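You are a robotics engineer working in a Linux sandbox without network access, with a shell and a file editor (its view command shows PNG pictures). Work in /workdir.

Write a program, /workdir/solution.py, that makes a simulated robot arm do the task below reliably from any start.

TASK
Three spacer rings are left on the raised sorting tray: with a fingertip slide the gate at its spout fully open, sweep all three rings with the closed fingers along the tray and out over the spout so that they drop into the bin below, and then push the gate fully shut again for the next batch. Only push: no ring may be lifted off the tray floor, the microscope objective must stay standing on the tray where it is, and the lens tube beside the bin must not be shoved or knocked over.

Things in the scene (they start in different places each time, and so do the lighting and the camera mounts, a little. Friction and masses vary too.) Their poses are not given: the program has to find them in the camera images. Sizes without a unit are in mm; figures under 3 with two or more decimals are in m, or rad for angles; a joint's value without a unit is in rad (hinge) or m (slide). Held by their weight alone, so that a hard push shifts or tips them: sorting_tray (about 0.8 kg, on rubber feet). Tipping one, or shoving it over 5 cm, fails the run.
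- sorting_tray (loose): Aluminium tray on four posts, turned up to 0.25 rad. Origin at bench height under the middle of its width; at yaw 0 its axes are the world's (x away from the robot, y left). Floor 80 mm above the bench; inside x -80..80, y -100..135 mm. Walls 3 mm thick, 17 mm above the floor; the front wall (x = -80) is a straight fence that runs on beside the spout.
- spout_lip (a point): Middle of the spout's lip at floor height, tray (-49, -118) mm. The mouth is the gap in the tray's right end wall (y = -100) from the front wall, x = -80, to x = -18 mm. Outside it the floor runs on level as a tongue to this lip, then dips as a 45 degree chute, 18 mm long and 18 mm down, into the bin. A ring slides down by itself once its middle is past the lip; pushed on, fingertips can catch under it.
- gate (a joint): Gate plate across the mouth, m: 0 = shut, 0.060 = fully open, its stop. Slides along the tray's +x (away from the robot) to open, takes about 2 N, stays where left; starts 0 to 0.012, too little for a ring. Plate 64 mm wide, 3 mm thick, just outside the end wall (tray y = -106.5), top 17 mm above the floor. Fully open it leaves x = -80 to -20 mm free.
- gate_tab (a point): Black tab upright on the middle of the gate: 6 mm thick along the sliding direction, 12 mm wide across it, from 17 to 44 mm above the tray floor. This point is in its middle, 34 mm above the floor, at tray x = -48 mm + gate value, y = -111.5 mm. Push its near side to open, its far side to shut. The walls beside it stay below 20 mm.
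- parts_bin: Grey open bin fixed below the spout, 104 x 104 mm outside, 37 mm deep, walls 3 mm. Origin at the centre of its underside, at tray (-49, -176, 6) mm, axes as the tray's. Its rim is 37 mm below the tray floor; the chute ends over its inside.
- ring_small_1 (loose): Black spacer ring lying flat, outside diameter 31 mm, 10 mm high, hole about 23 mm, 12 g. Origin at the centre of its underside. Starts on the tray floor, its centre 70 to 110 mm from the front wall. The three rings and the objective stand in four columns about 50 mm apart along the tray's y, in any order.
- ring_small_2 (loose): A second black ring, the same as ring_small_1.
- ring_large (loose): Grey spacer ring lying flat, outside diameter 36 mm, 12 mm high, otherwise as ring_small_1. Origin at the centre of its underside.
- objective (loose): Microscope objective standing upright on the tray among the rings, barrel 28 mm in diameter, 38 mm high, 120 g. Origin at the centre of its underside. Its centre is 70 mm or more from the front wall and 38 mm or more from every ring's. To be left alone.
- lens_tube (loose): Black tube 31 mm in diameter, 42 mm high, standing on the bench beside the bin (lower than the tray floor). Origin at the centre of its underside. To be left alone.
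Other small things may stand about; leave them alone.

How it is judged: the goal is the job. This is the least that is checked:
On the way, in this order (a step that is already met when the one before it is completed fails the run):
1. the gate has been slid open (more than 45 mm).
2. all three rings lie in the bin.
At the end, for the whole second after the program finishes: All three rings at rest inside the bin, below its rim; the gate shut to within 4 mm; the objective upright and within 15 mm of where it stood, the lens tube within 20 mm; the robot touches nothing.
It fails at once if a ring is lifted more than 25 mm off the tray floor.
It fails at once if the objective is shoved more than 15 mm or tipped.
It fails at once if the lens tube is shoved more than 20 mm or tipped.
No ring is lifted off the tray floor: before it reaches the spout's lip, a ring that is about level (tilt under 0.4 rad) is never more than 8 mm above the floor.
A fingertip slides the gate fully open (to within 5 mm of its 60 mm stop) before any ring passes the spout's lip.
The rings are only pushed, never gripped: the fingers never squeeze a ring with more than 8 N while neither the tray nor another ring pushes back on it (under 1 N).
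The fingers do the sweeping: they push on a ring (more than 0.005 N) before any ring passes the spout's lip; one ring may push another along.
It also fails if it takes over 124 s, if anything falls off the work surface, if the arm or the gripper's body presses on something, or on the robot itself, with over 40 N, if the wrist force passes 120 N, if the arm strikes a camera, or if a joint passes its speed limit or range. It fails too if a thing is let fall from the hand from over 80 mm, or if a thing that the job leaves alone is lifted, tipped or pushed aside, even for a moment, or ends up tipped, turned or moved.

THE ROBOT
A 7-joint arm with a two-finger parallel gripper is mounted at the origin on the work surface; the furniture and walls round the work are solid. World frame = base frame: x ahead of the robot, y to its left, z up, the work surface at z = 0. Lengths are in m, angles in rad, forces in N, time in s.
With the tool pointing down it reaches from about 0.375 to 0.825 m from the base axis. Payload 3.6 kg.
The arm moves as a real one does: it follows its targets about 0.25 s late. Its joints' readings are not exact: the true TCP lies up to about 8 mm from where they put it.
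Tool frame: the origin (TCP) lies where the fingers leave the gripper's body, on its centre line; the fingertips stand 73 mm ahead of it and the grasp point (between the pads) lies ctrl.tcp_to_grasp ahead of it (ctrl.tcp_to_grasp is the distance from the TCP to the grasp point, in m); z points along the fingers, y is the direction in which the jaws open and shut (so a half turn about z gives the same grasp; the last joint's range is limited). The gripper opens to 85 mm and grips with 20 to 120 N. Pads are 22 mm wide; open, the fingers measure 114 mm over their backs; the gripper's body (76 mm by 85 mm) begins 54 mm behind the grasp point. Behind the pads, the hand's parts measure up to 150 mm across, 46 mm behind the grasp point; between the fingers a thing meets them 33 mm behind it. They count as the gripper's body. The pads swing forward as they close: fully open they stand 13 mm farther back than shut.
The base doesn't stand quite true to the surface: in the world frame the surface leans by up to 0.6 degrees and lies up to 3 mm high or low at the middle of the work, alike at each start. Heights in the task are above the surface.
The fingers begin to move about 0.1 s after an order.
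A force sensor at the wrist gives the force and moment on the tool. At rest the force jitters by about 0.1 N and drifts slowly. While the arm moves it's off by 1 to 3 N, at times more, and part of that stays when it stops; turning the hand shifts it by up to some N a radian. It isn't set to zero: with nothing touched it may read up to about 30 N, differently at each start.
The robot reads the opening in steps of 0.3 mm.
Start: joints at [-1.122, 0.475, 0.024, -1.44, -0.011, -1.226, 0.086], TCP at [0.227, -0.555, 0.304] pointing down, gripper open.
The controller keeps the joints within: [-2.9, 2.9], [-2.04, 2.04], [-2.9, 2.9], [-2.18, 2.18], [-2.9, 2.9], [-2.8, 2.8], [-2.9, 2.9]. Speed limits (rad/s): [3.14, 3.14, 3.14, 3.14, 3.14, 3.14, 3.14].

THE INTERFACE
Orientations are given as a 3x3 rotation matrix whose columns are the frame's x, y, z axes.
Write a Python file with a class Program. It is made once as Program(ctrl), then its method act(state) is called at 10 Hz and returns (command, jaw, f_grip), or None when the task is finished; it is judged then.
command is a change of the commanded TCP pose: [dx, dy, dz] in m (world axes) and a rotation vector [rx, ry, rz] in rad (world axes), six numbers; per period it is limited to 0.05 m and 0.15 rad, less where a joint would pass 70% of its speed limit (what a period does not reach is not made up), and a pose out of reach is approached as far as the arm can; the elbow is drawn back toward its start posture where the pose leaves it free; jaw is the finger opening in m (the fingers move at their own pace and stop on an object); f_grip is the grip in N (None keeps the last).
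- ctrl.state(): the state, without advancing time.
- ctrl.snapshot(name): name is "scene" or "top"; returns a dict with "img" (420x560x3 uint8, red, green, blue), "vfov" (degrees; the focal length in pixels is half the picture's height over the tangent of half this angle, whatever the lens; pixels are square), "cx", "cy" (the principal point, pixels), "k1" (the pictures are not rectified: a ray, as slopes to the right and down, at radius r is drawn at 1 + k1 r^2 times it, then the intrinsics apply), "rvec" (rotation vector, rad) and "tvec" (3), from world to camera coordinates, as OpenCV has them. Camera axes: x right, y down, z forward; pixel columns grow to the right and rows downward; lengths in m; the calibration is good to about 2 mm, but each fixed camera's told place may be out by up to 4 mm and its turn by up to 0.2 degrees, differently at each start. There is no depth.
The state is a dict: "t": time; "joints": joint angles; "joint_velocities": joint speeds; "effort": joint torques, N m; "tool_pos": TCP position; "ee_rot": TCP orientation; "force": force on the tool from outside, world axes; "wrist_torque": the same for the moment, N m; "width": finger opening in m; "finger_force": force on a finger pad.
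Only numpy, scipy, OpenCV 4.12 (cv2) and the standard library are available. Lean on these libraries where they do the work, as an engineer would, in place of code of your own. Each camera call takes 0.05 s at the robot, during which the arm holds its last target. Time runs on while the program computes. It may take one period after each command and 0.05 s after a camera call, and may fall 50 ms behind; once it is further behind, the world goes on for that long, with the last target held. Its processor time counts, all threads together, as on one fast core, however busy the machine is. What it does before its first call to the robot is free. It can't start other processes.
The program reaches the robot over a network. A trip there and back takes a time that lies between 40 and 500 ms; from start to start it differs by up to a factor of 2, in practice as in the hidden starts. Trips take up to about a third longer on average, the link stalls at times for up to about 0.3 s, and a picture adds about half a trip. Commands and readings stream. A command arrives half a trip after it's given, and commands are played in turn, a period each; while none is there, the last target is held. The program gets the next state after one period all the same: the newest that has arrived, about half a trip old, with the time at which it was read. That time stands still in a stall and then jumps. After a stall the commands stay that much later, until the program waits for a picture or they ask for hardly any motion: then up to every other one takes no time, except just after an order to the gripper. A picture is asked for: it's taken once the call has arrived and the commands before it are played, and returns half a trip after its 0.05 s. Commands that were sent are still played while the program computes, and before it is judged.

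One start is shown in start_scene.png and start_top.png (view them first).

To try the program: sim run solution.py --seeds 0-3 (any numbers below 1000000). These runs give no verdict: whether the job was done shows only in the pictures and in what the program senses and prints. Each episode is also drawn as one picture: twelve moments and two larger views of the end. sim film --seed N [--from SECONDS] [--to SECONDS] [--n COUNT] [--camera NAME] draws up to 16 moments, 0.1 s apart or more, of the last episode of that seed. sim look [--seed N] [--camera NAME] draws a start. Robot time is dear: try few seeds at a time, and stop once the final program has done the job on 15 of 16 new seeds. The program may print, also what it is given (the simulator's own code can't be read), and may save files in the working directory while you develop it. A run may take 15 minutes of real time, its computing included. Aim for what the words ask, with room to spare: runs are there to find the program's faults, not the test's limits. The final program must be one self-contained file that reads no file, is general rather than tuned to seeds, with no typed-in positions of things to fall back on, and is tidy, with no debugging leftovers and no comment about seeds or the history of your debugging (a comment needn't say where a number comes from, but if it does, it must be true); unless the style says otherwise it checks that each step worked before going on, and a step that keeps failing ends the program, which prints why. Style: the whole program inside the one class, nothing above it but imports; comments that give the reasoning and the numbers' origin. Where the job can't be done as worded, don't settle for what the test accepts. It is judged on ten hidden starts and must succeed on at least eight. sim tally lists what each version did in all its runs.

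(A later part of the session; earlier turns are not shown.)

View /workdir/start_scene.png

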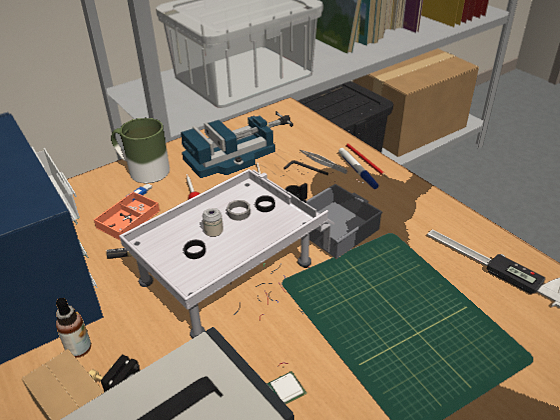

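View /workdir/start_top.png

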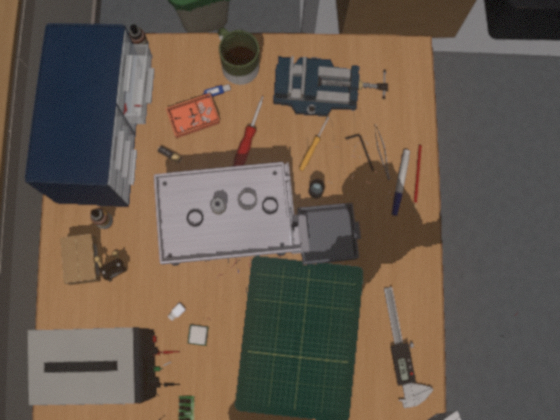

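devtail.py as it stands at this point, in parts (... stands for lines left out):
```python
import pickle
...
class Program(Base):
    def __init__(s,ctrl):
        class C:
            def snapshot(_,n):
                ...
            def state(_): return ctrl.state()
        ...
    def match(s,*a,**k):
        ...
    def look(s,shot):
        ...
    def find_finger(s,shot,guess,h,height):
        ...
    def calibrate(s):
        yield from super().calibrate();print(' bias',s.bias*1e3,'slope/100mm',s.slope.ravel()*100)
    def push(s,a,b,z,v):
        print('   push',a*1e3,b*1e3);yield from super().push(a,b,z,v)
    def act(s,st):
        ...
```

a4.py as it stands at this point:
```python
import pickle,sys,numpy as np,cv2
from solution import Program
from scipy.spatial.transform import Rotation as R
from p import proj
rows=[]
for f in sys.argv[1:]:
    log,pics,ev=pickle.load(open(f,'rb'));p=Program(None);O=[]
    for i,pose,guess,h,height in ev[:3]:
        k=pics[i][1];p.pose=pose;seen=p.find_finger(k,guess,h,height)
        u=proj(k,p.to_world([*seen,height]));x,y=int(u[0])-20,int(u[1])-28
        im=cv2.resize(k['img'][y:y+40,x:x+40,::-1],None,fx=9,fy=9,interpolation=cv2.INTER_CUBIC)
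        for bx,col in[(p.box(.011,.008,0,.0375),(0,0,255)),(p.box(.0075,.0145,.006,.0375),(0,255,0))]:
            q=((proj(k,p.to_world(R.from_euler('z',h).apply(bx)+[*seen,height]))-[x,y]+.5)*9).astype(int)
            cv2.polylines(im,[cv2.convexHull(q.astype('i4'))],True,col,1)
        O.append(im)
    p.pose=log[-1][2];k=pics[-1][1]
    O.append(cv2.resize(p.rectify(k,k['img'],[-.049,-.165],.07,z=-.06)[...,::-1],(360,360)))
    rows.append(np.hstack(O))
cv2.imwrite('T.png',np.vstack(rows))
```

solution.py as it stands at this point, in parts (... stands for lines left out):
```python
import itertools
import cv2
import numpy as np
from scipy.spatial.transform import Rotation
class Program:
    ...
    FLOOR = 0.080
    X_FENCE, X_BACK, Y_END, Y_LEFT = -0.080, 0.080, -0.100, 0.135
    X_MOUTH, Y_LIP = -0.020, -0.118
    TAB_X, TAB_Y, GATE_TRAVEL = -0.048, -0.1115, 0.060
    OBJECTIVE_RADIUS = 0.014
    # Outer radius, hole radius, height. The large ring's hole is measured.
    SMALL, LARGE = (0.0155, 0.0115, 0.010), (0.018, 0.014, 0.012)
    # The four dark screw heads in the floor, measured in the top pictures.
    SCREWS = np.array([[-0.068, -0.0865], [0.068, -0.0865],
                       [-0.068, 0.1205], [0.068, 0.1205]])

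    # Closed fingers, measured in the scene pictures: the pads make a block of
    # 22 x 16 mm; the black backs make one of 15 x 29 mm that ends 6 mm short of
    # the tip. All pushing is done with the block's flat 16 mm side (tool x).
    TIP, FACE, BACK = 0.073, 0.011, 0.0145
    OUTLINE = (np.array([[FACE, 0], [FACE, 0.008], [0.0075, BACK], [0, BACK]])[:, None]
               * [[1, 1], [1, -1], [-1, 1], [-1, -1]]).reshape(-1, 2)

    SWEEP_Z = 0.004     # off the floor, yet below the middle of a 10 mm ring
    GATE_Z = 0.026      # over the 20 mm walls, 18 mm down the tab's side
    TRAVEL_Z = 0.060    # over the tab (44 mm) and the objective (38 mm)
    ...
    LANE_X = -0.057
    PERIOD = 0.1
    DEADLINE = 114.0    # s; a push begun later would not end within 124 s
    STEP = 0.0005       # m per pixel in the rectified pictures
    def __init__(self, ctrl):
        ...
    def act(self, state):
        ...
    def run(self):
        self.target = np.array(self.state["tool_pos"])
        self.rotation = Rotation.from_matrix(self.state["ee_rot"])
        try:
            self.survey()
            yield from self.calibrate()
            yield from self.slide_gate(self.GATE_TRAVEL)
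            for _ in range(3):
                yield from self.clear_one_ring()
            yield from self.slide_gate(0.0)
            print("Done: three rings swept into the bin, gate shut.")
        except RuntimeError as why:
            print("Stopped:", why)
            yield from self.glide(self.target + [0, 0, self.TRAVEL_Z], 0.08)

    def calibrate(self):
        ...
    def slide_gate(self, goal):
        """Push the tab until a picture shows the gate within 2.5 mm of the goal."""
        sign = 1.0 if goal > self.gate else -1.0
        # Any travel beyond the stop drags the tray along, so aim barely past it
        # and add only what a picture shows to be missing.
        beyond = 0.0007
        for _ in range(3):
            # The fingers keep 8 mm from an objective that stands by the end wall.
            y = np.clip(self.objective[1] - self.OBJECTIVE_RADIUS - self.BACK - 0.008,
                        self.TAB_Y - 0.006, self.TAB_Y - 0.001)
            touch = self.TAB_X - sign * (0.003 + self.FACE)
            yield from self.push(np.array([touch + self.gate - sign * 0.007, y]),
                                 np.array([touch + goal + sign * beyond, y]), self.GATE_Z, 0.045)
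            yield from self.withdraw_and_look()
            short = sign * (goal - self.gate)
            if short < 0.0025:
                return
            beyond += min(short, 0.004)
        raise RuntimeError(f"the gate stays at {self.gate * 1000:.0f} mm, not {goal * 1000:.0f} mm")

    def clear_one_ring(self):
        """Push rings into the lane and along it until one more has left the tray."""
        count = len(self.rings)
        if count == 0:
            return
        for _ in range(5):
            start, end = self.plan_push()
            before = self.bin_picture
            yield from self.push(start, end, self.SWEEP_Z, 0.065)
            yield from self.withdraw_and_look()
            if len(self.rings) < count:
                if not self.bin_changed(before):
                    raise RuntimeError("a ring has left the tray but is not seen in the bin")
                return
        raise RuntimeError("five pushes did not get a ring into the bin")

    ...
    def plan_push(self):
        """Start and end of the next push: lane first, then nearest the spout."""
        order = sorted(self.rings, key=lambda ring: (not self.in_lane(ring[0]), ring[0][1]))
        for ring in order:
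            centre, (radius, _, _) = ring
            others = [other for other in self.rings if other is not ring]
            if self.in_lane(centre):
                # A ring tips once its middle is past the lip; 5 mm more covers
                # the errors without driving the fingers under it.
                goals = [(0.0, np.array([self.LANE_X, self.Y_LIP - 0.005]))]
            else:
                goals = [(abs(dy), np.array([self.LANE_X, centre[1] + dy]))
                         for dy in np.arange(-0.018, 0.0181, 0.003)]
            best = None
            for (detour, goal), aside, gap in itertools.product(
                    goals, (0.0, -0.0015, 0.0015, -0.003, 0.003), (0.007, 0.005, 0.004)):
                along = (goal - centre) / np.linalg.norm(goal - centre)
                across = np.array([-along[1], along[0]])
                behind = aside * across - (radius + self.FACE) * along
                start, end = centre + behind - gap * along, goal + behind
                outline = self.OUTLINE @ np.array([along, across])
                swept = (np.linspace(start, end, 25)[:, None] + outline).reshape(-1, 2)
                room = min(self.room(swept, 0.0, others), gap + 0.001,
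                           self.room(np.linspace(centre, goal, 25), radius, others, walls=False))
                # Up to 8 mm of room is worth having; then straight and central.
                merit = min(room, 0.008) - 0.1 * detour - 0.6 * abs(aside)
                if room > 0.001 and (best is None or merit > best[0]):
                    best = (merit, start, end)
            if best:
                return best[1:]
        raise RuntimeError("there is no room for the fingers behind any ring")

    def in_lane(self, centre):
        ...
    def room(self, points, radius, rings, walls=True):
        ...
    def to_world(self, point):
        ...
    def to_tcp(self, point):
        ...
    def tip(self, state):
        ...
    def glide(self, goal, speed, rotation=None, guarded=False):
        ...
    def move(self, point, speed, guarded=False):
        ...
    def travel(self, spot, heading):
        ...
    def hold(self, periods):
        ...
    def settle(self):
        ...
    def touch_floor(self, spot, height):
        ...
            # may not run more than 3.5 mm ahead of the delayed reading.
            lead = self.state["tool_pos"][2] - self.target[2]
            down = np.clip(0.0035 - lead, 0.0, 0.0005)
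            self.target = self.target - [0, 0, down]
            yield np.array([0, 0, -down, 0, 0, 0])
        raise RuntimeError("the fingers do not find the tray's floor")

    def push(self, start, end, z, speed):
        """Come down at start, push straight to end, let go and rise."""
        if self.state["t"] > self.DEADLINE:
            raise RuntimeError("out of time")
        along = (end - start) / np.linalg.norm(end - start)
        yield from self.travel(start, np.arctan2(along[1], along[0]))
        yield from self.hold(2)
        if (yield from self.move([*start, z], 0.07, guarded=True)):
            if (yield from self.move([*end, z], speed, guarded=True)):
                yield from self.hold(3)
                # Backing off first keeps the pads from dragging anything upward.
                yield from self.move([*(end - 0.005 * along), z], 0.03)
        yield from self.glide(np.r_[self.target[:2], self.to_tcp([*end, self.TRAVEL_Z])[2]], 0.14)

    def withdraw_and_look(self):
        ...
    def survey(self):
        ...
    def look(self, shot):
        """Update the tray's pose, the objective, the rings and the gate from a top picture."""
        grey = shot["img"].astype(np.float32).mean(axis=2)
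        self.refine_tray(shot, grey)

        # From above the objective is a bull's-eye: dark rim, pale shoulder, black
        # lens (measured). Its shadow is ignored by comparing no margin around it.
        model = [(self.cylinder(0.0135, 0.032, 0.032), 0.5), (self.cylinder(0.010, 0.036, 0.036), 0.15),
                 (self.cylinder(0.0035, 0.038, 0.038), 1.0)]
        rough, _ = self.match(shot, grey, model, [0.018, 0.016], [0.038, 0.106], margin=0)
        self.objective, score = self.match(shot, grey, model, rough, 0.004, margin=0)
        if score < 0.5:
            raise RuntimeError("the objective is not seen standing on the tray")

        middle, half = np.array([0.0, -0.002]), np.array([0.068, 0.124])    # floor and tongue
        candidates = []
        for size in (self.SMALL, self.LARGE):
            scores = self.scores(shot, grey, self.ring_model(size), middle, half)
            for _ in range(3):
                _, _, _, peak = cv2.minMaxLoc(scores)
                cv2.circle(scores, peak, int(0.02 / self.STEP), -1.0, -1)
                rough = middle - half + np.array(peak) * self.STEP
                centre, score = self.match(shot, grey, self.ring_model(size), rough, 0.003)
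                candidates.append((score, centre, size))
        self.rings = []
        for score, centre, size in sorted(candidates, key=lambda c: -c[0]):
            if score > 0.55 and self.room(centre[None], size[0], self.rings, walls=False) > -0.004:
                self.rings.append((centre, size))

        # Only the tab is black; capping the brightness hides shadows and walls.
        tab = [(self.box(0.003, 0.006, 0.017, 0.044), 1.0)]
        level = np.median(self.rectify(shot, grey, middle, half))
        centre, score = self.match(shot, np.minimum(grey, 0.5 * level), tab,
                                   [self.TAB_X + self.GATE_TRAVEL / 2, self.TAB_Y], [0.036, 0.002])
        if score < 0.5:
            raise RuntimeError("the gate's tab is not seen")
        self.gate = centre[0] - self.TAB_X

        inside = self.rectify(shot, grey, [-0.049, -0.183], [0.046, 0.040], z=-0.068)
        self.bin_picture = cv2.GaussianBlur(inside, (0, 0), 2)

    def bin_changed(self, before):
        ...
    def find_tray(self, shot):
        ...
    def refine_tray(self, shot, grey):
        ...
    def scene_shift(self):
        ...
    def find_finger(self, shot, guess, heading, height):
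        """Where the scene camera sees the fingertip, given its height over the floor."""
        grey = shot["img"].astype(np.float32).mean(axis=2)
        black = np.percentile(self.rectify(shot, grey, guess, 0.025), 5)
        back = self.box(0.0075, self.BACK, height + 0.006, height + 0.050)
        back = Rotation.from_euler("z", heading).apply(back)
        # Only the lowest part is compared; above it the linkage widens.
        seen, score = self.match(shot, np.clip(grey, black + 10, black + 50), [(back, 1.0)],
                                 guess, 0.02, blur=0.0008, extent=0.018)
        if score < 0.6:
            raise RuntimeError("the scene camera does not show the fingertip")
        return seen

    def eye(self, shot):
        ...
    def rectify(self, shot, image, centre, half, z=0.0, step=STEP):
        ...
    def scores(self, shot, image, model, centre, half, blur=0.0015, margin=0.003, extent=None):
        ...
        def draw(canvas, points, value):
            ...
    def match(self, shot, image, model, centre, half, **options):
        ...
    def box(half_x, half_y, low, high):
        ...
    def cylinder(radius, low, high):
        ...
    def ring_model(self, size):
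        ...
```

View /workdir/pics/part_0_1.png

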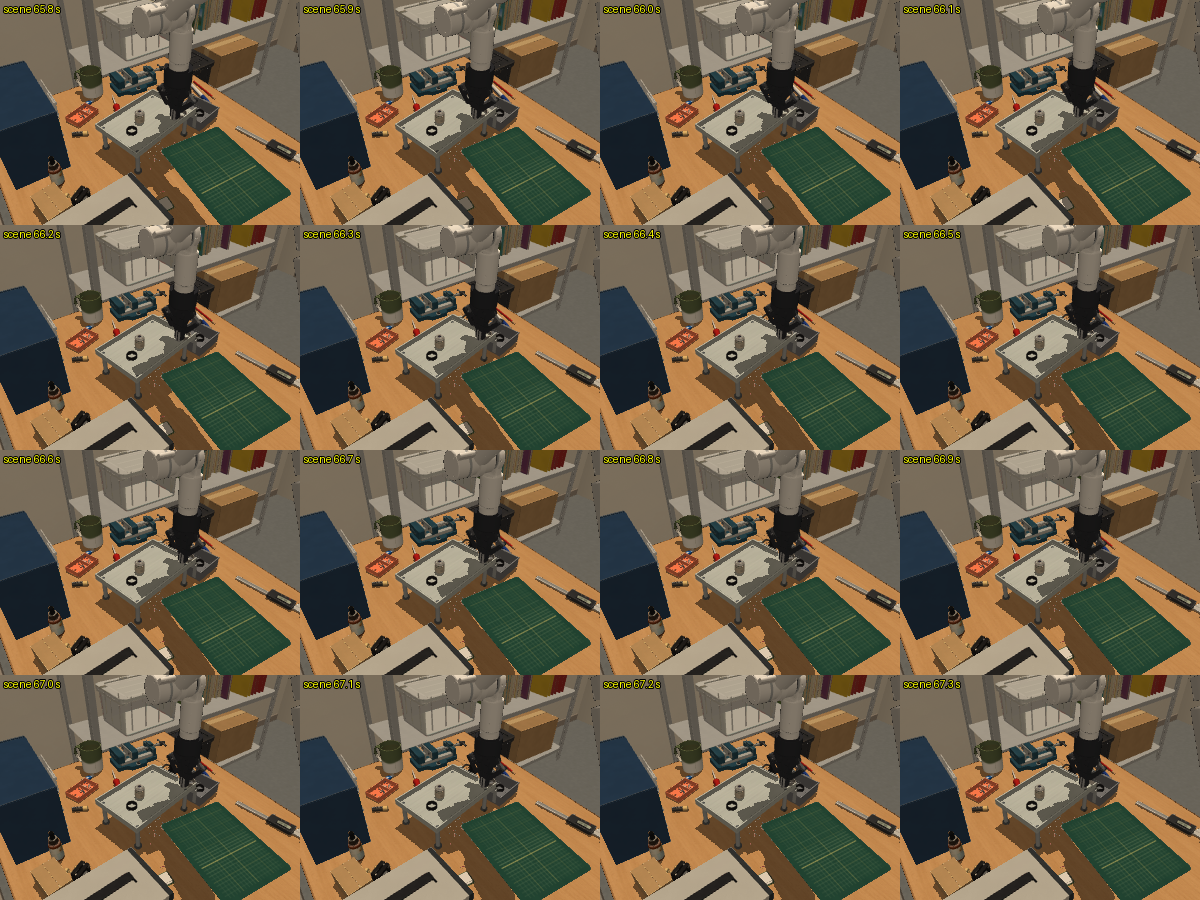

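```bash
cd /workdir; python3 - <<'E'
s=open('solution.py').read()
s=s.replace('''        """Start and end of the next push: lane first, then nearest the spout."""
        order = sorted(self.rings, key=lambda ring: (not self.in_lane(ring[0]), ring[0][1]))
''','''        """Start and end of the next push.

        A ring in the lane is finished first. Of the others the large one leads:
        on edge it would reach the bin's rim, and it gets the empty bin to fall flat in.
        """
        order = sorted(self.rings, key=lambda ring: (not self.in_lane(ring[0]), -ring[1][0], ring[0][1]))
''')
open('solution.py','w').write(s)
E
cat solution.py devtail.py > dev.py; sim run dev.py --seeds 2-5 | tee out.txt; python3 a4.py $(grep -o 'data/r_.*pkl' out.txt)
```

View /workdir/T.png

```text
seed 2: ran (98.43 s, 1.25 s of it while the program computed)
  peaks (forces smoothed over 0.04 s; joint_speed as a share of its limit): {'wrist_N': 25.76, 'joint_speed': 0.34}
  printed:
    t0.0 [573.8  47.1 238.3] g-0.5 o [-10.   30.5] [ 3. 76.] [ 27.5 -70.5] [ -5.5 -28. ] bin 0 0.71 0.92 0.92 0.44 0.87 0.62 0.61 0.88
     t12.3 finger [-44.  98.] [-46.5 107.5] h5.8 0.86
     t19.7 finger [ 45. -11.] [39.5 -2. ] h5.4 0.89
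     t26.8 finger [-44. -72.] [-51. -64.] h5.4 0.85
     bias [-5.7 -2.9 -1.8] slope/100mm [-0.4 -0.6 -0.   0.7  0.5 -0.5]
       push [ -69.5 -112.5] [  -1.3 -112.5]
    t34.5 [573.3  48.  236.6] g58.5 o [-9.5 29.5] [ 3.5 75. ] [ 28.  -71.5] [ -5.5 -29. ] bin 342.75 0.72 0.92 0.92 0.44 0.87 0.62 0.61 0.83
       push [ 30.5 -29. ] [-28. -29.]
    t42.3 [573.3  48.  236.6] g58.5 o [-9.5 29.5] [ 3.5 75. ] [ 28.  -71.5] [-59.5 -29.5] bin 0.0 0.72 0.92 0.92 0.41 0.88 0.62 0.61 0.83
       push [-57.5   6.6] [-54.8 -93.9]
    t51.7 [573.3  48.  236.6] g58.5 o [-9.5 29.5] [ 3.5 75. ] [ 28.  -71.5] bin 633.0 0.72 0.92 0.92 0.35 0.62 0.6 0.4 0.83
       push [ 61.5 -71.5] [-30.5 -71.5]
    t60.2 [573.3  48.  236.6] g58.5 o [-9.5 29.5] [ 3.5 75. ] [-59.5 -73. ] bin 0.0 0.72 0.92 0.9 0.33 0.6 0.56 0.35 0.83
       push [-58.2 -39.4] [-55.3 -96.4]
    t68.6 [573.3  48.  236.6] g58.5 o [-9.5 29.5] [ 3.5 75. ] bin 1389.5 0.72 0.92 0.36 0.34 0.61 0.39 0.37 0.83
       push [37. 75.] [-30.5  75. ]
    t77.1 [573.3  48.  236.6] g58.5 o [-9.5 29.5] [-59.5  75.5] bin 3.25 0.72 0.92 0.36 0.34 0.58 0.4 0.34 0.84
       push [-56.9 109. ] [-54.3 -96.5]
    t88.8 [573.3  48.  236.6] g58.5 o [-9.5 29.5] bin 1007.25 0.73 0.36 0.34 0.32 0.36 0.37 0.35 0.83
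       push [  31.5 -112.5] [ -34.7 -112.5]
    t96.3 [572.3  47.8 227.4] g-1.5 o [-9.5 29.5] bin 368.75 0.73 0.36 0.36 0.32 0.45 0.41 0.33 0.88
    Done: three rings swept into the bin, gate shut.
    data/r_573770.pkl
seed 3: ran (99.97 s, 1.38 s of it while the program computed)
  peaks (forces smoothed over 0.04 s; joint_speed as a share of its limit): {'wrist_N': 19.95, 'joint_speed': 0.36}
  printed:
    t0.0 [567.3  54.1 212.8] g4.5 o [ 21.5 -30.5] [14.5 26. ] [-2.  78.5] [ -2.5 -79. ] bin 0 0.8 0.97 0.96 0.41 0.96 0.64 0.6 0.79
     t10.3 finger [-48. 100.] [-46.5 104. ] h5.9 0.92
     t16.8 finger [ 45. 101.] [ 48.5 105.5] h5.4 0.92
     t23.3 finger [-44. -52.] [-39. -52.] h5.4 0.92
     bias [-2.1 -0.3 -1.8] slope/100mm [-0.6 -1.5 -0.2  2.2 -0.8 -0.6]
       push [ -64.5 -112.5] [  -1.3 -112.5]
    t30.7 [567.3  54.1 212.8] g57.0 o [ 21.5 -30.5] [14.5 26. ] [-2.  78.5] [ -2.5 -79. ] bin 0.0 0.81 0.97 0.96 0.41 0.96 0.64 0.6 0.84
       push [ -12.  -112.5] [   1.7 -112.5]
    t36.2 [567.3  54.1 212.8] g59.5 o [ 21.5 -30.5] [14.5 26. ] [-2.  78.5] [ -2.5 -79. ] bin 0.0 0.81 0.97 0.96 0.41 0.96 0.65 0.6 0.86
       push [34.  78.5] [-28.   78.5]
    t44.5 [567.3  54.1 212.8] g59.5 o [ 21.5 -30.5] [14.5 26. ] [ -2.5 -79. ] [-59.  79.] bin 0.0 0.81 0.97 0.96 0.41 0.92 0.65 0.6 0.86
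       push [-57.9 115. ] [-55.8 -94. ]
    t56.3 [567.3  54.1 212.8] g59.0 o [ 21.5 -30.5] [14.5 26. ] [ -2.5 -79. ] bin 519.0 0.81 0.97 0.96 0.41 0.64 0.6 0.3 0.86
       push [ 31.  -77.5] [-30.5 -77.5]
    t63.8 [567.1  53.9 211.7] g59.5 o [ 21.5 -30.5] [15. 26.] [-59.  -80.5] bin 0.0 0.81 0.97 0.89 0.42 0.6 0.49 0.34 0.86
       push [-57.6 -46.9] [-55.2 -96.4]
    t71.8 [567.3  54.  213.4] g59.0 o [ 21.5 -30.5] [14.5 26. ] bin 356.0 0.81 0.97 0.41 0.33 0.6 0.3 0.29 0.86
       push [48. 26.] [-30.5  26. ]
    t80.2 [567.3  54.1 212.8] g59.5 o [ 21.5 -30.5] [-59.  25.] bin 0.0 0.81 0.97 0.41 0.36 0.58 0.22 0.3 0.85
       push [-58.   58.5] [-55.9 -96.5]
    t90.4 [567.3  54.1 212.8] g59.5 o [ 21.5 -30.5] bin 645.75 0.81 0.42 0.36 0.33 0.29 0.22 0.3 0.85
       push [  32.5 -112.5] [ -34.7 -112.5]
    t97.9 [565.1  53.5 197.7] g-1.5 o [ 21.5 -30.5] bin 3.75 0.82 0.41 0.35 0.34 0.31 0.31 0.31 0.78
    Done: three rings swept into the bin, gate shut.
    data/r_567296.pkl
seed 4: ran (95.86 s, 1.19 s of it while the program computed)
  peaks (forces smoothed over 0.04 s; joint_speed as a share of its limit): {'wrist_N': 23.62, 'joint_speed': 0.36}
  printed:
    t0.0 [570.1  28.7 171.3] g10.5 o [ 28.5 -21. ] [ 3.5 77. ] [ 21.  -80.5] [14.5 24. ] bin 0 0.84 0.97 0.97 0.4 0.97 0.61 0.58 0.77
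     t11.6 finger [-44.  98.] [-44.5 102. ] h5.9 0.96
     t18.4 finger [47. 99.] [52.5 99. ] h5.4 0.96
     t25.3 finger [-44. -72.] [-38.  -75.5] h5.4 0.95
     bias [ 1.9 -3.5 -1.6] slope/100mm [-1.3 -1.  -0.1  2.  -0.7 -0.6]
       push [ -58.5 -112.5] [  -1.3 -112.5]
    t32.5 [570.1  28.5 171.3] g56.0 o [ 28.5 -21. ] [ 3.5 77.5] [ 21.  -80.5] [14.5 24.5] bin 545.0 0.85 0.97 0.97 0.41 0.96 0.61 0.58 0.84
       push [ -13.  -112.5] [   2.7 -112.5]
    t38.2 [570.1  28.7 171.3] g59.0 o [ 28.5 -21. ] [ 3.5 77. ] [ 21.  -80.5] [14.5 24. ] bin 0.0 0.84 0.97 0.97 0.4 0.96 0.61 0.58 0.81
       push [50.5 24. ] [-28.  24.]
    t46.8 [570.1  28.5 171.3] g59.0 o [ 28.5 -21. ] [ 3.5 77.5] [ 21.  -80.5] [-59.5  23.5] bin 0.0 0.84 0.97 0.97 0.38 0.94 0.61 0.58 0.81
       push [-57.1  59.5] [-54.5 -94. ]
    t57.1 [570.1  28.7 171.3] g59.0 o [ 29.  -21.5] [ 3.5 77. ] [ 21.  -80.5] bin 318.75 0.84 0.97 0.97 0.36 0.6 0.58 0.27 0.81
       push [ 54.5 -77.5] [-30.5 -77.5]
    t65.4 [569.9  28.4 170.1] g59.5 o [ 29. -21.] [ 3.5 77.5] [-50.5 -94. ] bin 5.0 0.84 0.97 0.88 0.36 0.62 0.58 0.27 0.81
       push [-43.2 -61.3] [-51.2 -97.1]
    t72.4 [570.1  28.7 170.1] g59.0 o [ 28.5 -21. ] [ 3.5 77. ] bin 508.25 0.84 0.97 0.36 0.26 0.57 0.27 0.33 0.81
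       push [37. 77.] [-30.5  77. ]
    t80.9 [570.1  28.5 171.6] g59.0 o [ 29. -21.] [-57.5  75.5] bin 13.25 0.85 0.97 0.36 0.26 0.56 0.27 0.33 0.81
       push [-57.6 109. ] [-57.1 -96.5]
    t92.5 [570.1  28.7 170.1] g59.0 o [ 29. -21.] [ -59.5 -117.5] bin 15.25 0.84 0.87 0.36 0.26 0.53 0.27 0.33 0.81
    Stopped: there is no room for the fingers behind any ring
    data/r_570099.pkl
seed 5: ran (96.92 s, 1.38 s of it while the program computed)
  peaks (forces smoothed over 0.04 s; joint_speed as a share of its limit): {'wrist_N': 21.27, 'joint_speed': 0.39}
  printed:
    t0.0 [576.4  51.6  76.8] g5.5 o [-2.5 73. ] [-4.  20.5] [ 23. -31.] [ 26.5 -71. ] bin 0 0.84 0.97 0.96 0.4 0.96 0.63 0.62 0.77
     t10.5 finger [-44. 100.] [-41. 105.] h5.9 0.91
     t17.0 finger [45. 33.] [52. 34.] h5.4 0.89
     t23.5 finger [-44. -72.] [-37.5 -74. ] h5.4 0.93
     bias [-0.5 -3.4 -1.8] slope/100mm [-0.5 -1.3 -0.1  1.9 -1.1 -0.6]
       push [ -63.5 -112.5] [  -1.3 -112.5]
    t30.9 [576.6  51.3  77.7] g56.5 o [-2.5 73. ] [-4. 21.] [ 22.5 -31. ] [ 26.5 -71. ] bin 61.5 0.85 0.97 0.96 0.4 0.96 0.63 0.62 0.87
       push [ -12.5 -112.5] [   2.2 -112.5]
    t36.4 [576.4  51.4  76.3] g60.0 o [-2.5 73. ] [-4. 21.] [ 23. -31.] [ 27. -71.] bin 0.0 0.85 0.97 0.96 0.39 0.96 0.63 0.62 0.85
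       push [ 63. -71.] [-28. -71.]
    t44.5 [576.4  51.4  76.3] g60.0 o [-2.5 73. ] [-4. 21.] [ 23. -31.] [-60. -70.] bin 0.0 0.85 0.97 0.96 0.4 0.87 0.64 0.62 0.85
       push [-59.  -33.9] [-55.6 -93.9]
    t52.5 [576.4  51.6  76.8] g60.0 o [-2.5 73. ] [-4.  20.5] [ 23. -31.] bin 759.25 0.84 0.97 0.96 0.4 0.64 0.62 0.3 0.84
       push [ 56.5 -31. ] [-30.5 -31. ]
    t60.7 [576.4  51.3  76.8] g60.0 o [-2.5 73. ] [-4. 21.] [-59. -29.] bin 259.75 0.85 0.97 0.96 0.4 0.62 0.6 0.3 0.84
       push [-58.2   4.5] [-56.1 -96.5]
    t69.6 [576.4  51.6  76.8] g60.0 o [-2.5 73. ] [-4.  20.5] bin 1268.25 0.84 0.97 0.4 0.3 0.62 0.3 0.33 0.84
       push [29.5 20.5] [-30.5  20.5]
    t77.5 [576.4  51.3  76.8] g60.0 o [-2.5 73. ] [-59.  19.] bin 282.5 0.84 0.97 0.4 0.3 0.55 0.3 0.33 0.85
       push [-58.   52.5] [-55.9 -96.5]
    t87.5 [576.4  51.6  76.8] g60.0 o [-2.5 73. ] bin 1057.25 0.85 0.4 0.31 0.3 0.3 0.32 0.3 0.85
       push [  33.  -112.5] [ -34.7 -112.5]
    t94.9 [575.3  51.3  69. ] g-1.5 o [-2.5 73. ] bin 327.25 0.85 0.41 0.32 0.31 0.38 0.27 0.33 0.78
    Done: three rings swept into the bin, gate shut.
    data/r_576402.pkl
seed 2 drawn, picture: /workdir/pics/film_15_2.png
seed 3 drawn, picture: /workdir/pics/film_15_3.png
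seed 4 drawn, picture: /workdir/pics/film_15_4.png
seed 5 drawn, picture: /workdir/pics/film_15_5.png
4 run
```

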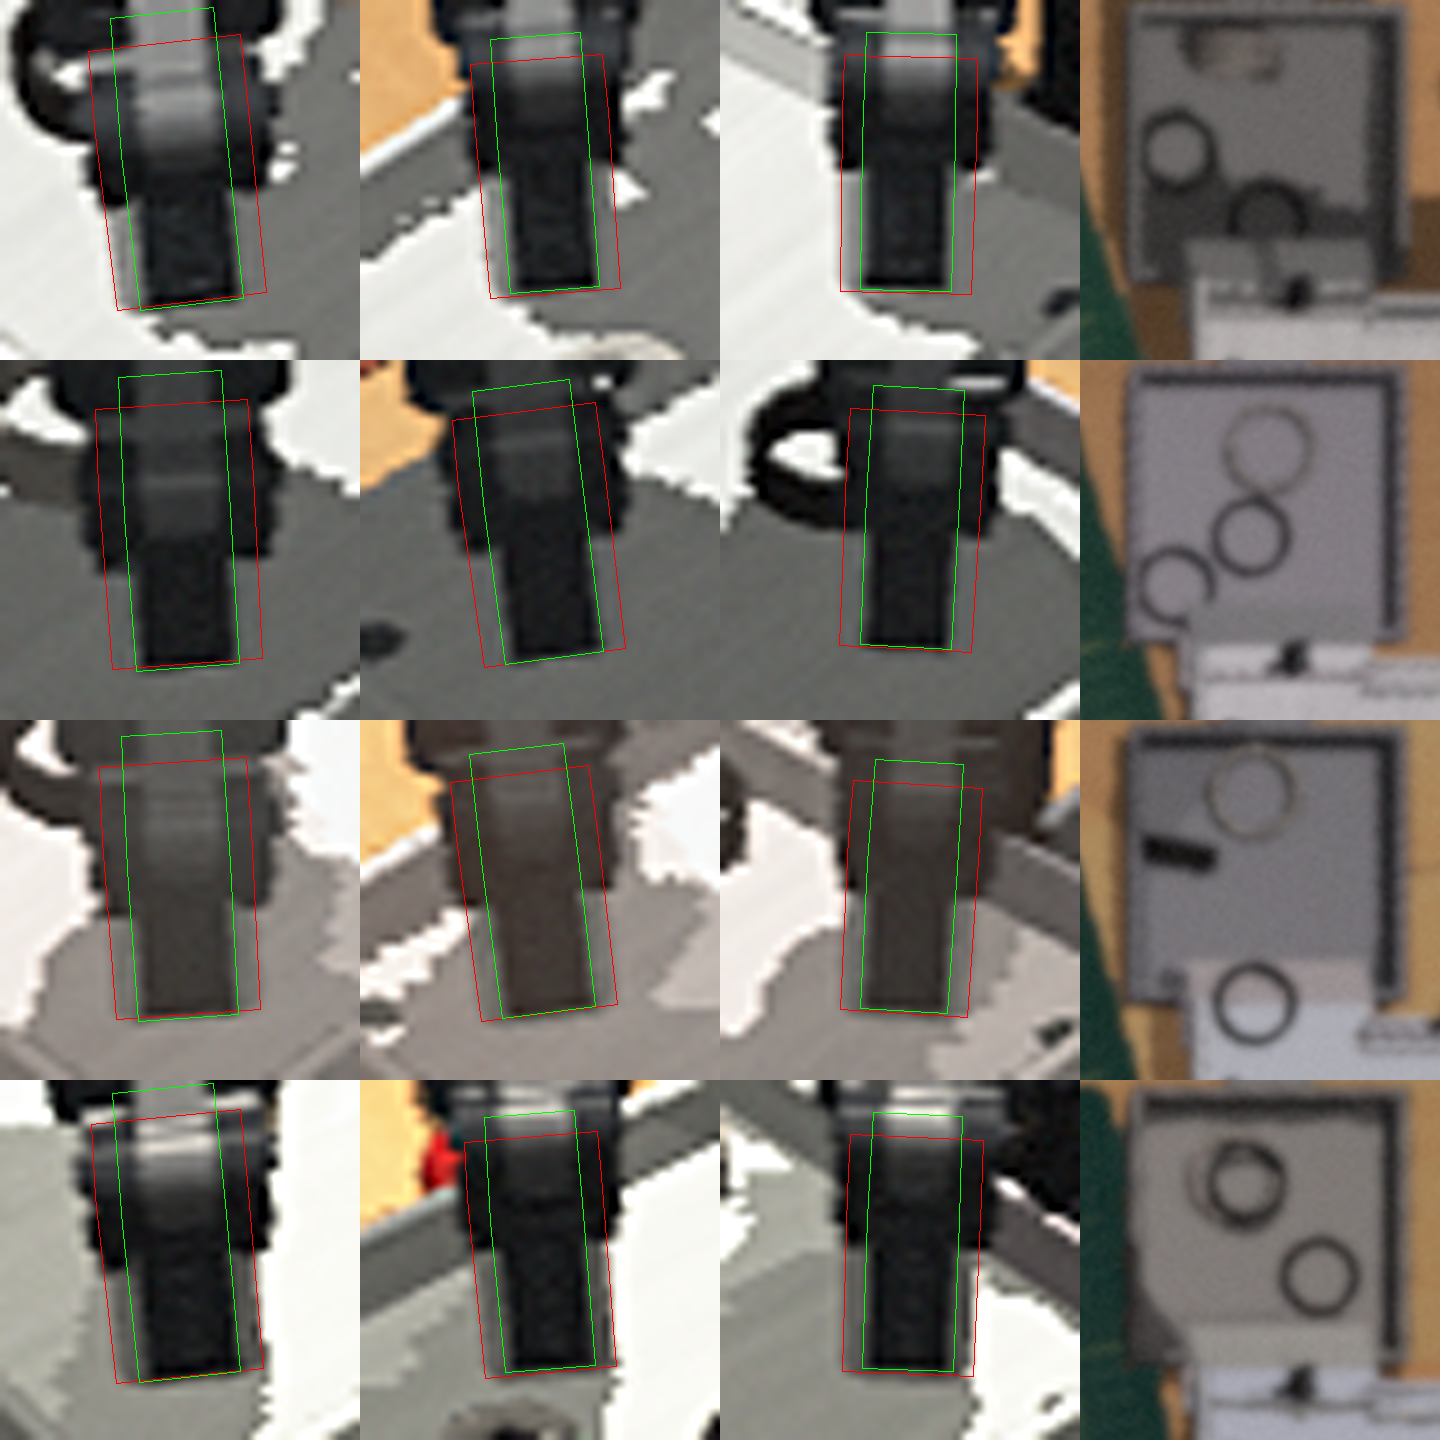

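```bash
cd /workdir; python3 - <<'E'
s=open('solution.py').read()
def rep(a,b):
    global s
    assert s.count(a)==1,a
    s=s.replace(a,b)
rep("""the black backs make one of 15 x 29 mm that ends 6 mm short of
    # the tip. All pushing is done with the block's flat 16 mm side (tool x).""","""the black backs make one of 15 x 29 mm that ends short of the
    # tip. All pushing is done with the pads' flat 16 mm side (tool x).""")
rep("        back = self.box(0.0075, self.BACK, height + 0.006, height + 0.050)",
"""        # What shows black is 14 mm wide and ends 9 mm over the tip (measured, the
        # latter from where pushed rings came to rest).
        back = self.box(0.007, self.BACK, height + 0.009, height + 0.050)""")
rep("        self.gate = centre[0] - self.TAB_X\n","        self.gate = centre[0] - self.TAB_X + 0.001    # at its stops it reads 1 mm low (measured)\n")
rep("within 2.5 mm of the goal","within 2 mm of the goal");rep("short < 0.0025","short <= 0.002")
rep("score > 0.55 and","score > 0.65 and")
rep("""            for _ in range(3):
                yield from self.clear_one_ring()""","""            while self.rings:
                yield from self.clear_one_ring()""")
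rep("""        if count == 0:
            return
""","")
rep("""            yield from self.push(start, end, self.SWEEP_Z, 0.065)""","""            # Crept over the lip, a ring lands short and has room to fall flat.
            over_lip = end[1] < self.Y_LIP + 0.025 and abs(end - start).argmax() == 1
            yield from self.push(start, end, self.SWEEP_Z, 0.075, 0.011 if over_lip else 0.0)""")
rep("""5 mm more covers
                # the errors without driving the fingers under it.
                goals = [(0.0, np.array([self.LANE_X, self.Y_LIP - 0.005]))]""","""6 mm more covers
                # the errors without driving the fingers under it.
                goals = [(abs(x - self.LANE_X), np.array([x, min(self.Y_LIP, centre[1]) - 0.006]))
                         for x in (self.LANE_X, self.LANE_X + 0.004, centre[0])]""")
rep("""                # Up to 8 mm of room is worth having; then straight and central.
                merit = min(room, 0.008) - 0.1 * detour - 0.6 * abs(aside)""","""                # Room up to 8 mm is worth a detour, but only the first 4 mm are
                # worth pushing off centre, where the ring may slip off the face.
                merit = 0.5 * (min(room, 0.004) + min(room, 0.008)) - 0.1 * detour - 0.7 * abs(aside)""")
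rep('''    def push(self, start, end, z, speed):
        """Come down at start, push straight to end, let go and rise."""''','''    def push(self, start, end, z, speed, creep=0.0):
        """Come down at start, push to end (slowly over the last stretch, creep), let go and rise."""''')
rep("""        if (yield from self.move([*start, z], 0.07, guarded=True)):
            if (yield from self.move([*end, z], speed, guarded=True)):
                yield from self.hold(3)
                # Backing off first keeps the pads from dragging anything upward.
                yield from self.move([*(end - 0.005 * along), z], 0.03)
""","""        # The stop at the end lets the lagging arm catch up; backing off keeps the
        # pads from dragging anything upward.
        for place, pace in ((start, 0.07), (end - creep * along, speed), (end, 0.014),
                            (end - 0.005 * along, 0.03)):
            if not (yield from self.move([*place, z], pace, guarded=True)):
                break
""")
# the plan says whether the push goes over the lip
rep("            start, end = self.plan_push()\n","            start, end, over_lip = self.plan_push()\n")
rep("            over_lip = end[1] < self.Y_LIP + 0.025 and abs(end - start).argmax() == 1\n","")
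rep("                return best[1:]\n","                return best[1], best[2], self.in_lane(centre)\n")
rep('"""Start and end of the next push.','"""Start and end of the next push, and whether it goes over the lip.')
rep("        # The stop at the end lets the lagging arm catch up; backing off keeps the\n        # pads from dragging anything upward.","        # The slow stretch, even of no length, lets the lagging arm catch up;\n        # backing off keeps the pads from dragging anything upward.")
open('solution.py','w').write(s)
s=open('devtail.py').read()
rep("def push(s,a,b,z,v):","def push(s,a,b,z,v,c=0):");rep("push(a,b,z,v)","push(a,b,z,v,c)")
open('devtail.py','w').write(s)
E
cat > ytest.py <<'E'

B2=Program
class Program(B2):
    n=0
    def plan_push(s):
        a,b,l=super().plan_push()
        if l and len(s.rings)==3 and not s.n:
            s.n=1;u=(b-a)/np.linalg.norm(b-a);print('   expect y -104');return a,b-.02*u,l
        return a,b,l
E
cat solution.py devtail.py ytest.py > dev.py; sim run dev.py --seeds 4,6,7,8 | tee out.txt; sed -i 's/.0075,.0145,.006/.007,.0145,.009/' a4.py; python3 a4.py $(grep -o 'data/r_.*pkl' out.txt)
```

View /workdir/T.png

```text
seed 4: ran (105.09 s, 1.38 s of it while the program computed)
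  peaks (forces smoothed over 0.04 s; joint_speed as a share of its limit): {'wrist_N': 23.39, 'joint_speed': 0.36}
  printed:
    t0.0 [570.1  28.7 171.3] g11.5 o [ 28.5 -21. ] [ 3.5 77. ] [ 21.  -80.5] [14.5 24. ] bin 0 0.84 0.97 0.97 0.4 0.97 0.61 0.58 0.77
     t11.6 finger [-44.  98.] [-46.5 103.5] h5.9 0.98
     t18.4 finger [47. 99.] [ 51.5 100. ] h5.4 0.98
     t25.3 finger [-44. -72.] [-37.5 -74.5] h5.4 0.99
     bias [ 5.2 -6.1 -1.6] slope/100mm [ 0.  -1.9 -0.1  1.5  0.4 -0.6]
       push [ -57.5 -112.5] [  -1.3 -112.5]
    t32.5 [570.1  28.5 171.3] g60.5 o [ 28.5 -21. ] [ 3.5 77.5] [ 21.  -80.5] [14.5 24.5] bin 544.0 0.85 0.97 0.97 0.41 0.96 0.61 0.58 0.81
       push [50.5 24.5] [-28.   24.5]
    t40.8 [570.1  28.7 171.3] g60.5 o [ 28.5 -21. ] [ 3.5 77. ] [ 21.  -80.5] [-56.5  24. ] bin 0.0 0.84 0.97 0.97 0.4 0.97 0.6 0.58 0.81
       expect y -104
       push [-56.4  60. ] [-56.8 -75. ]
    t51.0 [569.9  28.4 170.1] g60.5 o [ 29. -21.] [ 3.5 77.5] [ 21. -80.] [ -55.  -101.5] bin 0.0 0.85 0.97 0.97 0.35 0.84 0.61 0.57 0.8
       push [-51.8 -65.6] [-54.4 -95.1]
    t58.8 [570.1  28.7 170.1] g60.5 o [ 28.5 -21. ] [ 3.5 77. ] [ 21.  -80.5] bin 323.25 0.84 0.97 0.97 0.36 0.6 0.58 0.37 0.81
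       push [ 54.5 -80.5] [-30.5 -80.5]
    t66.8 [569.9  28.5 170.7] g60.5 o [ 29. -21.] [ 3.5 77. ] [-57. -80.] bin 0.0 0.85 0.97 0.96 0.35 0.58 0.51 0.27 0.82
       push [-57.  -46.5] [-57.  -97.5]
    t75.3 [570.1  28.8 170.7] g60.5 o [ 29.  -21.5] [ 3.5 77. ] bin 672.0 0.84 0.97 0.37 0.26 0.57 0.27 0.33 0.81
       push [37. 77.] [-30.5  77. ]
    t83.7 [570.2  28.6 170.7] g60.5 o [ 28.5 -21. ] [-56.  76.] bin 0.0 0.85 0.96 0.35 0.25 0.57 0.27 0.32 0.82
       push [-55.8 109.5] [-56.9 -97.5]
    t95.5 [570.1  28.8 170.7] g60.5 o [ 28.5 -21.5] bin 1098.25 0.84 0.36 0.3 0.25 0.26 0.33 0.32 0.82
       push [  33.5 -112.5] [ -34.7 -112.5]
    t103.1 [569.3  28.5 165.7] g-0.5 o [ 29. -21.] bin 325.5 0.85 0.37 0.3 0.29 0.41 0.33 0.32 0.75
    Done: three rings swept into the bin, gate shut.
    data/r_570099.pkl
seed 6: ran (107.42 s, 1.35 s of it while the program computed)
  peaks (forces smoothed over 0.04 s; joint_speed as a share of its limit): {'wrist_N': 27.09, 'joint_speed': 0.34}
  printed:
    t0.0 [557.5  11.2 247.3] g5.5 o [ 1.  80.5] [  5.5 -29. ] [19.  28.5] [ 19.5 -77.5] bin 0 0.84 0.98 0.97 0.37 0.93 0.64 0.59 0.72
     t12.2 finger [-44.  60.] [-41.  64.] h5.8 0.97
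     t19.8 finger [ 45. 101.] [ 48.5 102. ] h5.5 0.96
     t27.4 finger [-44. -72.] [-38.  -74.5] h5.5 0.97
     bias [-0.4 -4.3 -1.5] slope/100mm [-0.2 -1.3 -0.   1.7 -0.2 -0.6]
       push [ -63.5 -112.5] [  -1.3 -112.5]
    t34.8 [557.5  11.2 247.3] g60.0 o [ 1.  80.5] [  5.5 -29. ] [19.  28.5] [ 19.5 -77.5] bin 0.0 0.83 0.98 0.97 0.37 0.93 0.63 0.59 0.77
       push [ 55.5 -77.5] [-28.  -77.5]
    t42.8 [557.6  11.2 246.4] g60.0 o [ 0.5 80.5] [  5.5 -29. ] [19.  28.5] [-57.5 -75.5] bin 0.0 0.84 0.98 0.97 0.43 0.92 0.63 0.59 0.76
       expect y -104
       push [-57.5 -39.5] [-57.5 -75. ]
    t51.4 [557.6  11.1 247. ] g60.0 o [ 0.5 80.5] [  5.5 -29. ] [19.  28.5] [ -60.  -101.5] bin 0.0 0.84 0.98 0.97 0.39 0.81 0.63 0.59 0.77
       push [-60.  -65.5] [-60. -95.]
    t59.9 [557.6  11.2 246.4] g60.0 o [ 0.5 80. ] [  5.5 -29. ] [19.  28.5] bin 534.75 0.84 0.98 0.97 0.4 0.64 0.59 0.35 0.75
       push [ 39. -29.] [-30.5 -29. ]
    t67.8 [557.6  11.2 246.4] g60.0 o [ 0.5 80.5] [19.  28.5] [-57.  -31.5] bin 0.0 0.84 0.97 0.97 0.4 0.63 0.64 0.35 0.77
       push [-57.   2.] [-57.  -97.5]
    t77.7 [557.5  11.2 245.6] g60.0 o [ 0.5 80.5] [19.  28.5] bin 934.25 0.84 0.97 0.39 0.33 0.64 0.34 0.25 0.76
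       push [52.5 28.5] [-30.5  28.5]
    t86.4 [557.6  11.2 246.4] g60.0 o [ 0.5 80.5] [-57.  27.] bin 0.0 0.84 0.97 0.4 0.32 0.61 0.35 0.25 0.77
       push [-57.   60.5] [-57.  -97.5]
    t97.4 [557.5  11.2 245.6] g60.5 o [ 0.5 80.5] bin 1157.25 0.84 0.38 0.33 0.32 0.35 0.25 0.34 0.76
       push [  33.5 -112.5] [ -34.7 -112.5]
    t105.1 [557.2  11.3 243.4] g-1.0 o [ 0.5 80.5] bin 14.25 0.83 0.38 0.32 0.31 0.39 0.34 0.34 0.74
    Done: three rings swept into the bin, gate shut.
    data/r_557488.pkl
seed 7: ran (105.36 s, 1.29 s of it while the program computed)
  peaks (forces smoothed over 0.04 s; joint_speed as a share of its limit): {'wrist_N': 22.77, 'joint_speed': 0.39}
  printed:
    t0.0 [579.1  20.5  90. ] g-0.5 o [  9. -74.] [18. 76.] [ 26.5 -21.5] [ 5.5 21. ] bin 0 0.84 0.97 0.96 0.45 0.97 0.63 0.63 0.83
     t11.8 finger [-42.  60.] [-48.5  68. ] h5.8 0.99
     t18.5 finger [49. 37.] [42.5 39.5] h5.4 0.98
     t25.1 finger [-44. -72.] [-48.5 -71. ] h5.4 0.99
     bias [-0.7 -6.6 -1.6] slope/100mm [ 0.5 -0.8 -0.1  1.3  0.2 -0.6]
       push [ -69.5 -112.5] [  -1.3 -112.5]
    t32.7 [579.1  20.5  90. ] g60.5 o [  9.  -74.5] [18. 76.] [ 26.5 -21.5] [ 5.5 21. ] bin 0.0 0.84 0.97 0.96 0.44 0.97 0.63 0.62 0.85
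       push [54. 76.] [-28.  76.]
    t41.3 [579.1  20.5  90. ] g60.5 o [  9.  -74.5] [ 26.5 -21.5] [ 5.5 21. ] [-57.5  75.5] bin 0.0 0.84 0.97 0.96 0.45 0.95 0.63 0.62 0.85
       expect y -104
       push [-57.5 111.5] [-57.5 -75. ]
    t52.5 [579.1  20.5  90. ] g60.5 o [  9.  -74.5] [ 26.5 -21.5] [ 5.5 21. ] [ -56.5 -103. ] bin 0.0 0.84 0.97 0.96 0.44 0.81 0.63 0.63 0.86
       push [-55.6 -67. ] [-56.3 -95. ]
    t60.2 [579.1  20.5  90. ] g61.0 o [  9.  -74.5] [ 26.5 -21.5] [ 5.5 21. ] bin 391.5 0.83 0.97 0.96 0.44 0.62 0.62 0.25 0.85
       push [ 60.  -21.5] [-30.5 -21.5]
    t68.5 [579.1  20.5  90. ] g61.0 o [  9.  -74.5] [-57. -23.] [ 5.5 21. ] bin 0.0 0.84 0.96 0.97 0.44 0.62 0.59 0.25 0.86
       push [-57.   10.5] [-57.  -97.5]
    t77.9 [579.1  20.5  90. ] g60.5 o [  9.  -74.5] [ 6.  20.5] bin 899.25 0.84 0.96 0.44 0.22 0.63 0.25 0.33 0.86
       push [39.5 20.5] [-30.5  20.5]
    t85.9 [579.1  20.5  90. ] g60.5 o [  9.  -74.5] [-57.  19.] bin 12.0 0.84 0.97 0.44 0.29 0.6 0.25 0.33 0.86
       push [-57.   52.5] [-57.  -97.5]
    t96.0 [579.1  20.5  90. ] g60.5 o [  9.  -74.5] bin 1535.75 0.83 0.44 0.29 0.22 0.25 0.33 0.32 0.86
       push [  33.5 -112.5] [ -34.7 -112.5]
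    t103.4 [578.7  20.4  89.2] g-1.0 o [  9.  -74.5] bin 156.5 0.84 0.41 0.29 0.29 0.38 0.27 0.32 0.83
    Done: three rings swept into the bin, gate shut.
    data/r_579077.pkl
seed 8: ran (103.44 s, 1.38 s of it while the program computed)
  peaks (forces smoothed over 0.04 s; joint_speed as a share of its limit): {'wrist_N': 24.0, 'joint_speed': 0.35}
  printed:
    t0.0 [576.9  48.9 184.5] g4.5 o [ 20.  -22.5] [ -6.5 -78. ] [ 1. 77.] [15.5 27. ] bin 0 0.83 0.97 0.97 0.43 0.97 0.62 0.61 0.79
     t11.6 finger [-44. 100.] [-42. 105.] h5.9 0.97
     t18.6 finger [ 45. -65.] [ 54.5 -66.5] h5.4 0.93
     t25.0 finger [-48. -54.] [-43.5 -54.5] h5.4 0.97
     bias [ 1.3 -4.1 -1.8] slope/100mm [-0.9 -0.5 -0.2  2.  -0.5 -0.6]
       push [ -64.5 -112.5] [  -1.3 -112.5]
    t32.5 [576.9  48.9 184.5] g59.5 o [ 20.  -22.5] [ -6.5 -78. ] [ 1. 77.] [15.5 27. ] bin 0.0 0.84 0.97 0.97 0.42 0.97 0.61 0.61 0.81
       push [51.5 27. ] [-28.  27.]
    t40.7 [576.9  48.9 184.5] g59.5 o [ 20.  -22.5] [ 1. 77.] [ -6.5 -78. ] [-57.   26.5] bin 0.0 0.84 0.97 0.97 0.42 0.96 0.62 0.61 0.81
       expect y -104
       push [-57.   62.5] [-57. -75.]
    t51.0 [576.9  48.9 184.5] g59.5 o [ 20.  -22.5] [ -6.5 -78. ] [ 1. 77.] [ -55.  -102.5] bin 0.0 0.83 0.97 0.97 0.42 0.83 0.62 0.61 0.81
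       push [-51.7 -66.7] [-54.3 -95.1]
    t58.9 [576.9  48.9 184.5] g59.5 o [ 20.  -22.5] [ -6.5 -78. ] [ 1. 77.] bin 472.75 0.83 0.97 0.97 0.42 0.62 0.61 0.32 0.81
       push [ 27. -78.] [-30.5 -78. ]
    t66.2 [576.9  48.9 184.5] g59.5 o [ 20.  -22.5] [ 1. 77.] [-57.5 -80. ] bin 0.0 0.83 0.97 0.95 0.43 0.62 0.55 0.31 0.81
       push [-57.5 -46.5] [-57.5 -97.5]
    t74.6 [576.9  48.9 184.5] g59.5 o [ 20.  -22.5] [ 1. 77.] bin 1430.75 0.84 0.97 0.43 0.29 0.62 0.26 0.32 0.8
       push [34.5 77. ] [-30.5  77. ]
    t82.5 [576.9  48.9 184.5] g59.5 o [ 20.  -22.5] [-56.  75.] bin 0.0 0.84 0.97 0.43 0.29 0.6 0.27 0.31 0.81
       push [-55.8 108.5] [-56.9 -97.5]
    t94.0 [576.9  48.9 184.5] g59.5 o [ 20.  -22.5] bin 1484.25 0.84 0.43 0.28 0.28 0.27 0.31 0.31 0.8
       push [  32.5 -112.5] [ -34.7 -112.5]
    t101.5 [576.3  48.7 178.6] g-1.0 o [ 19.5 -22.5] bin 77.25 0.84 0.41 0.28 0.29 0.38 0.27 0.31 0.77
    Done: three rings swept into the bin, gate shut.
    data/r_576946.pkl
seed 4 drawn, picture: /workdir/pics/film_19_4.png
seed 6 drawn, picture: /workdir/pics/film_19_6.png
seed 7 drawn, picture: /workdir/pics/film_19_7.png
seed 8 drawn, picture: /workdir/pics/film_19_8.png
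4 run
```

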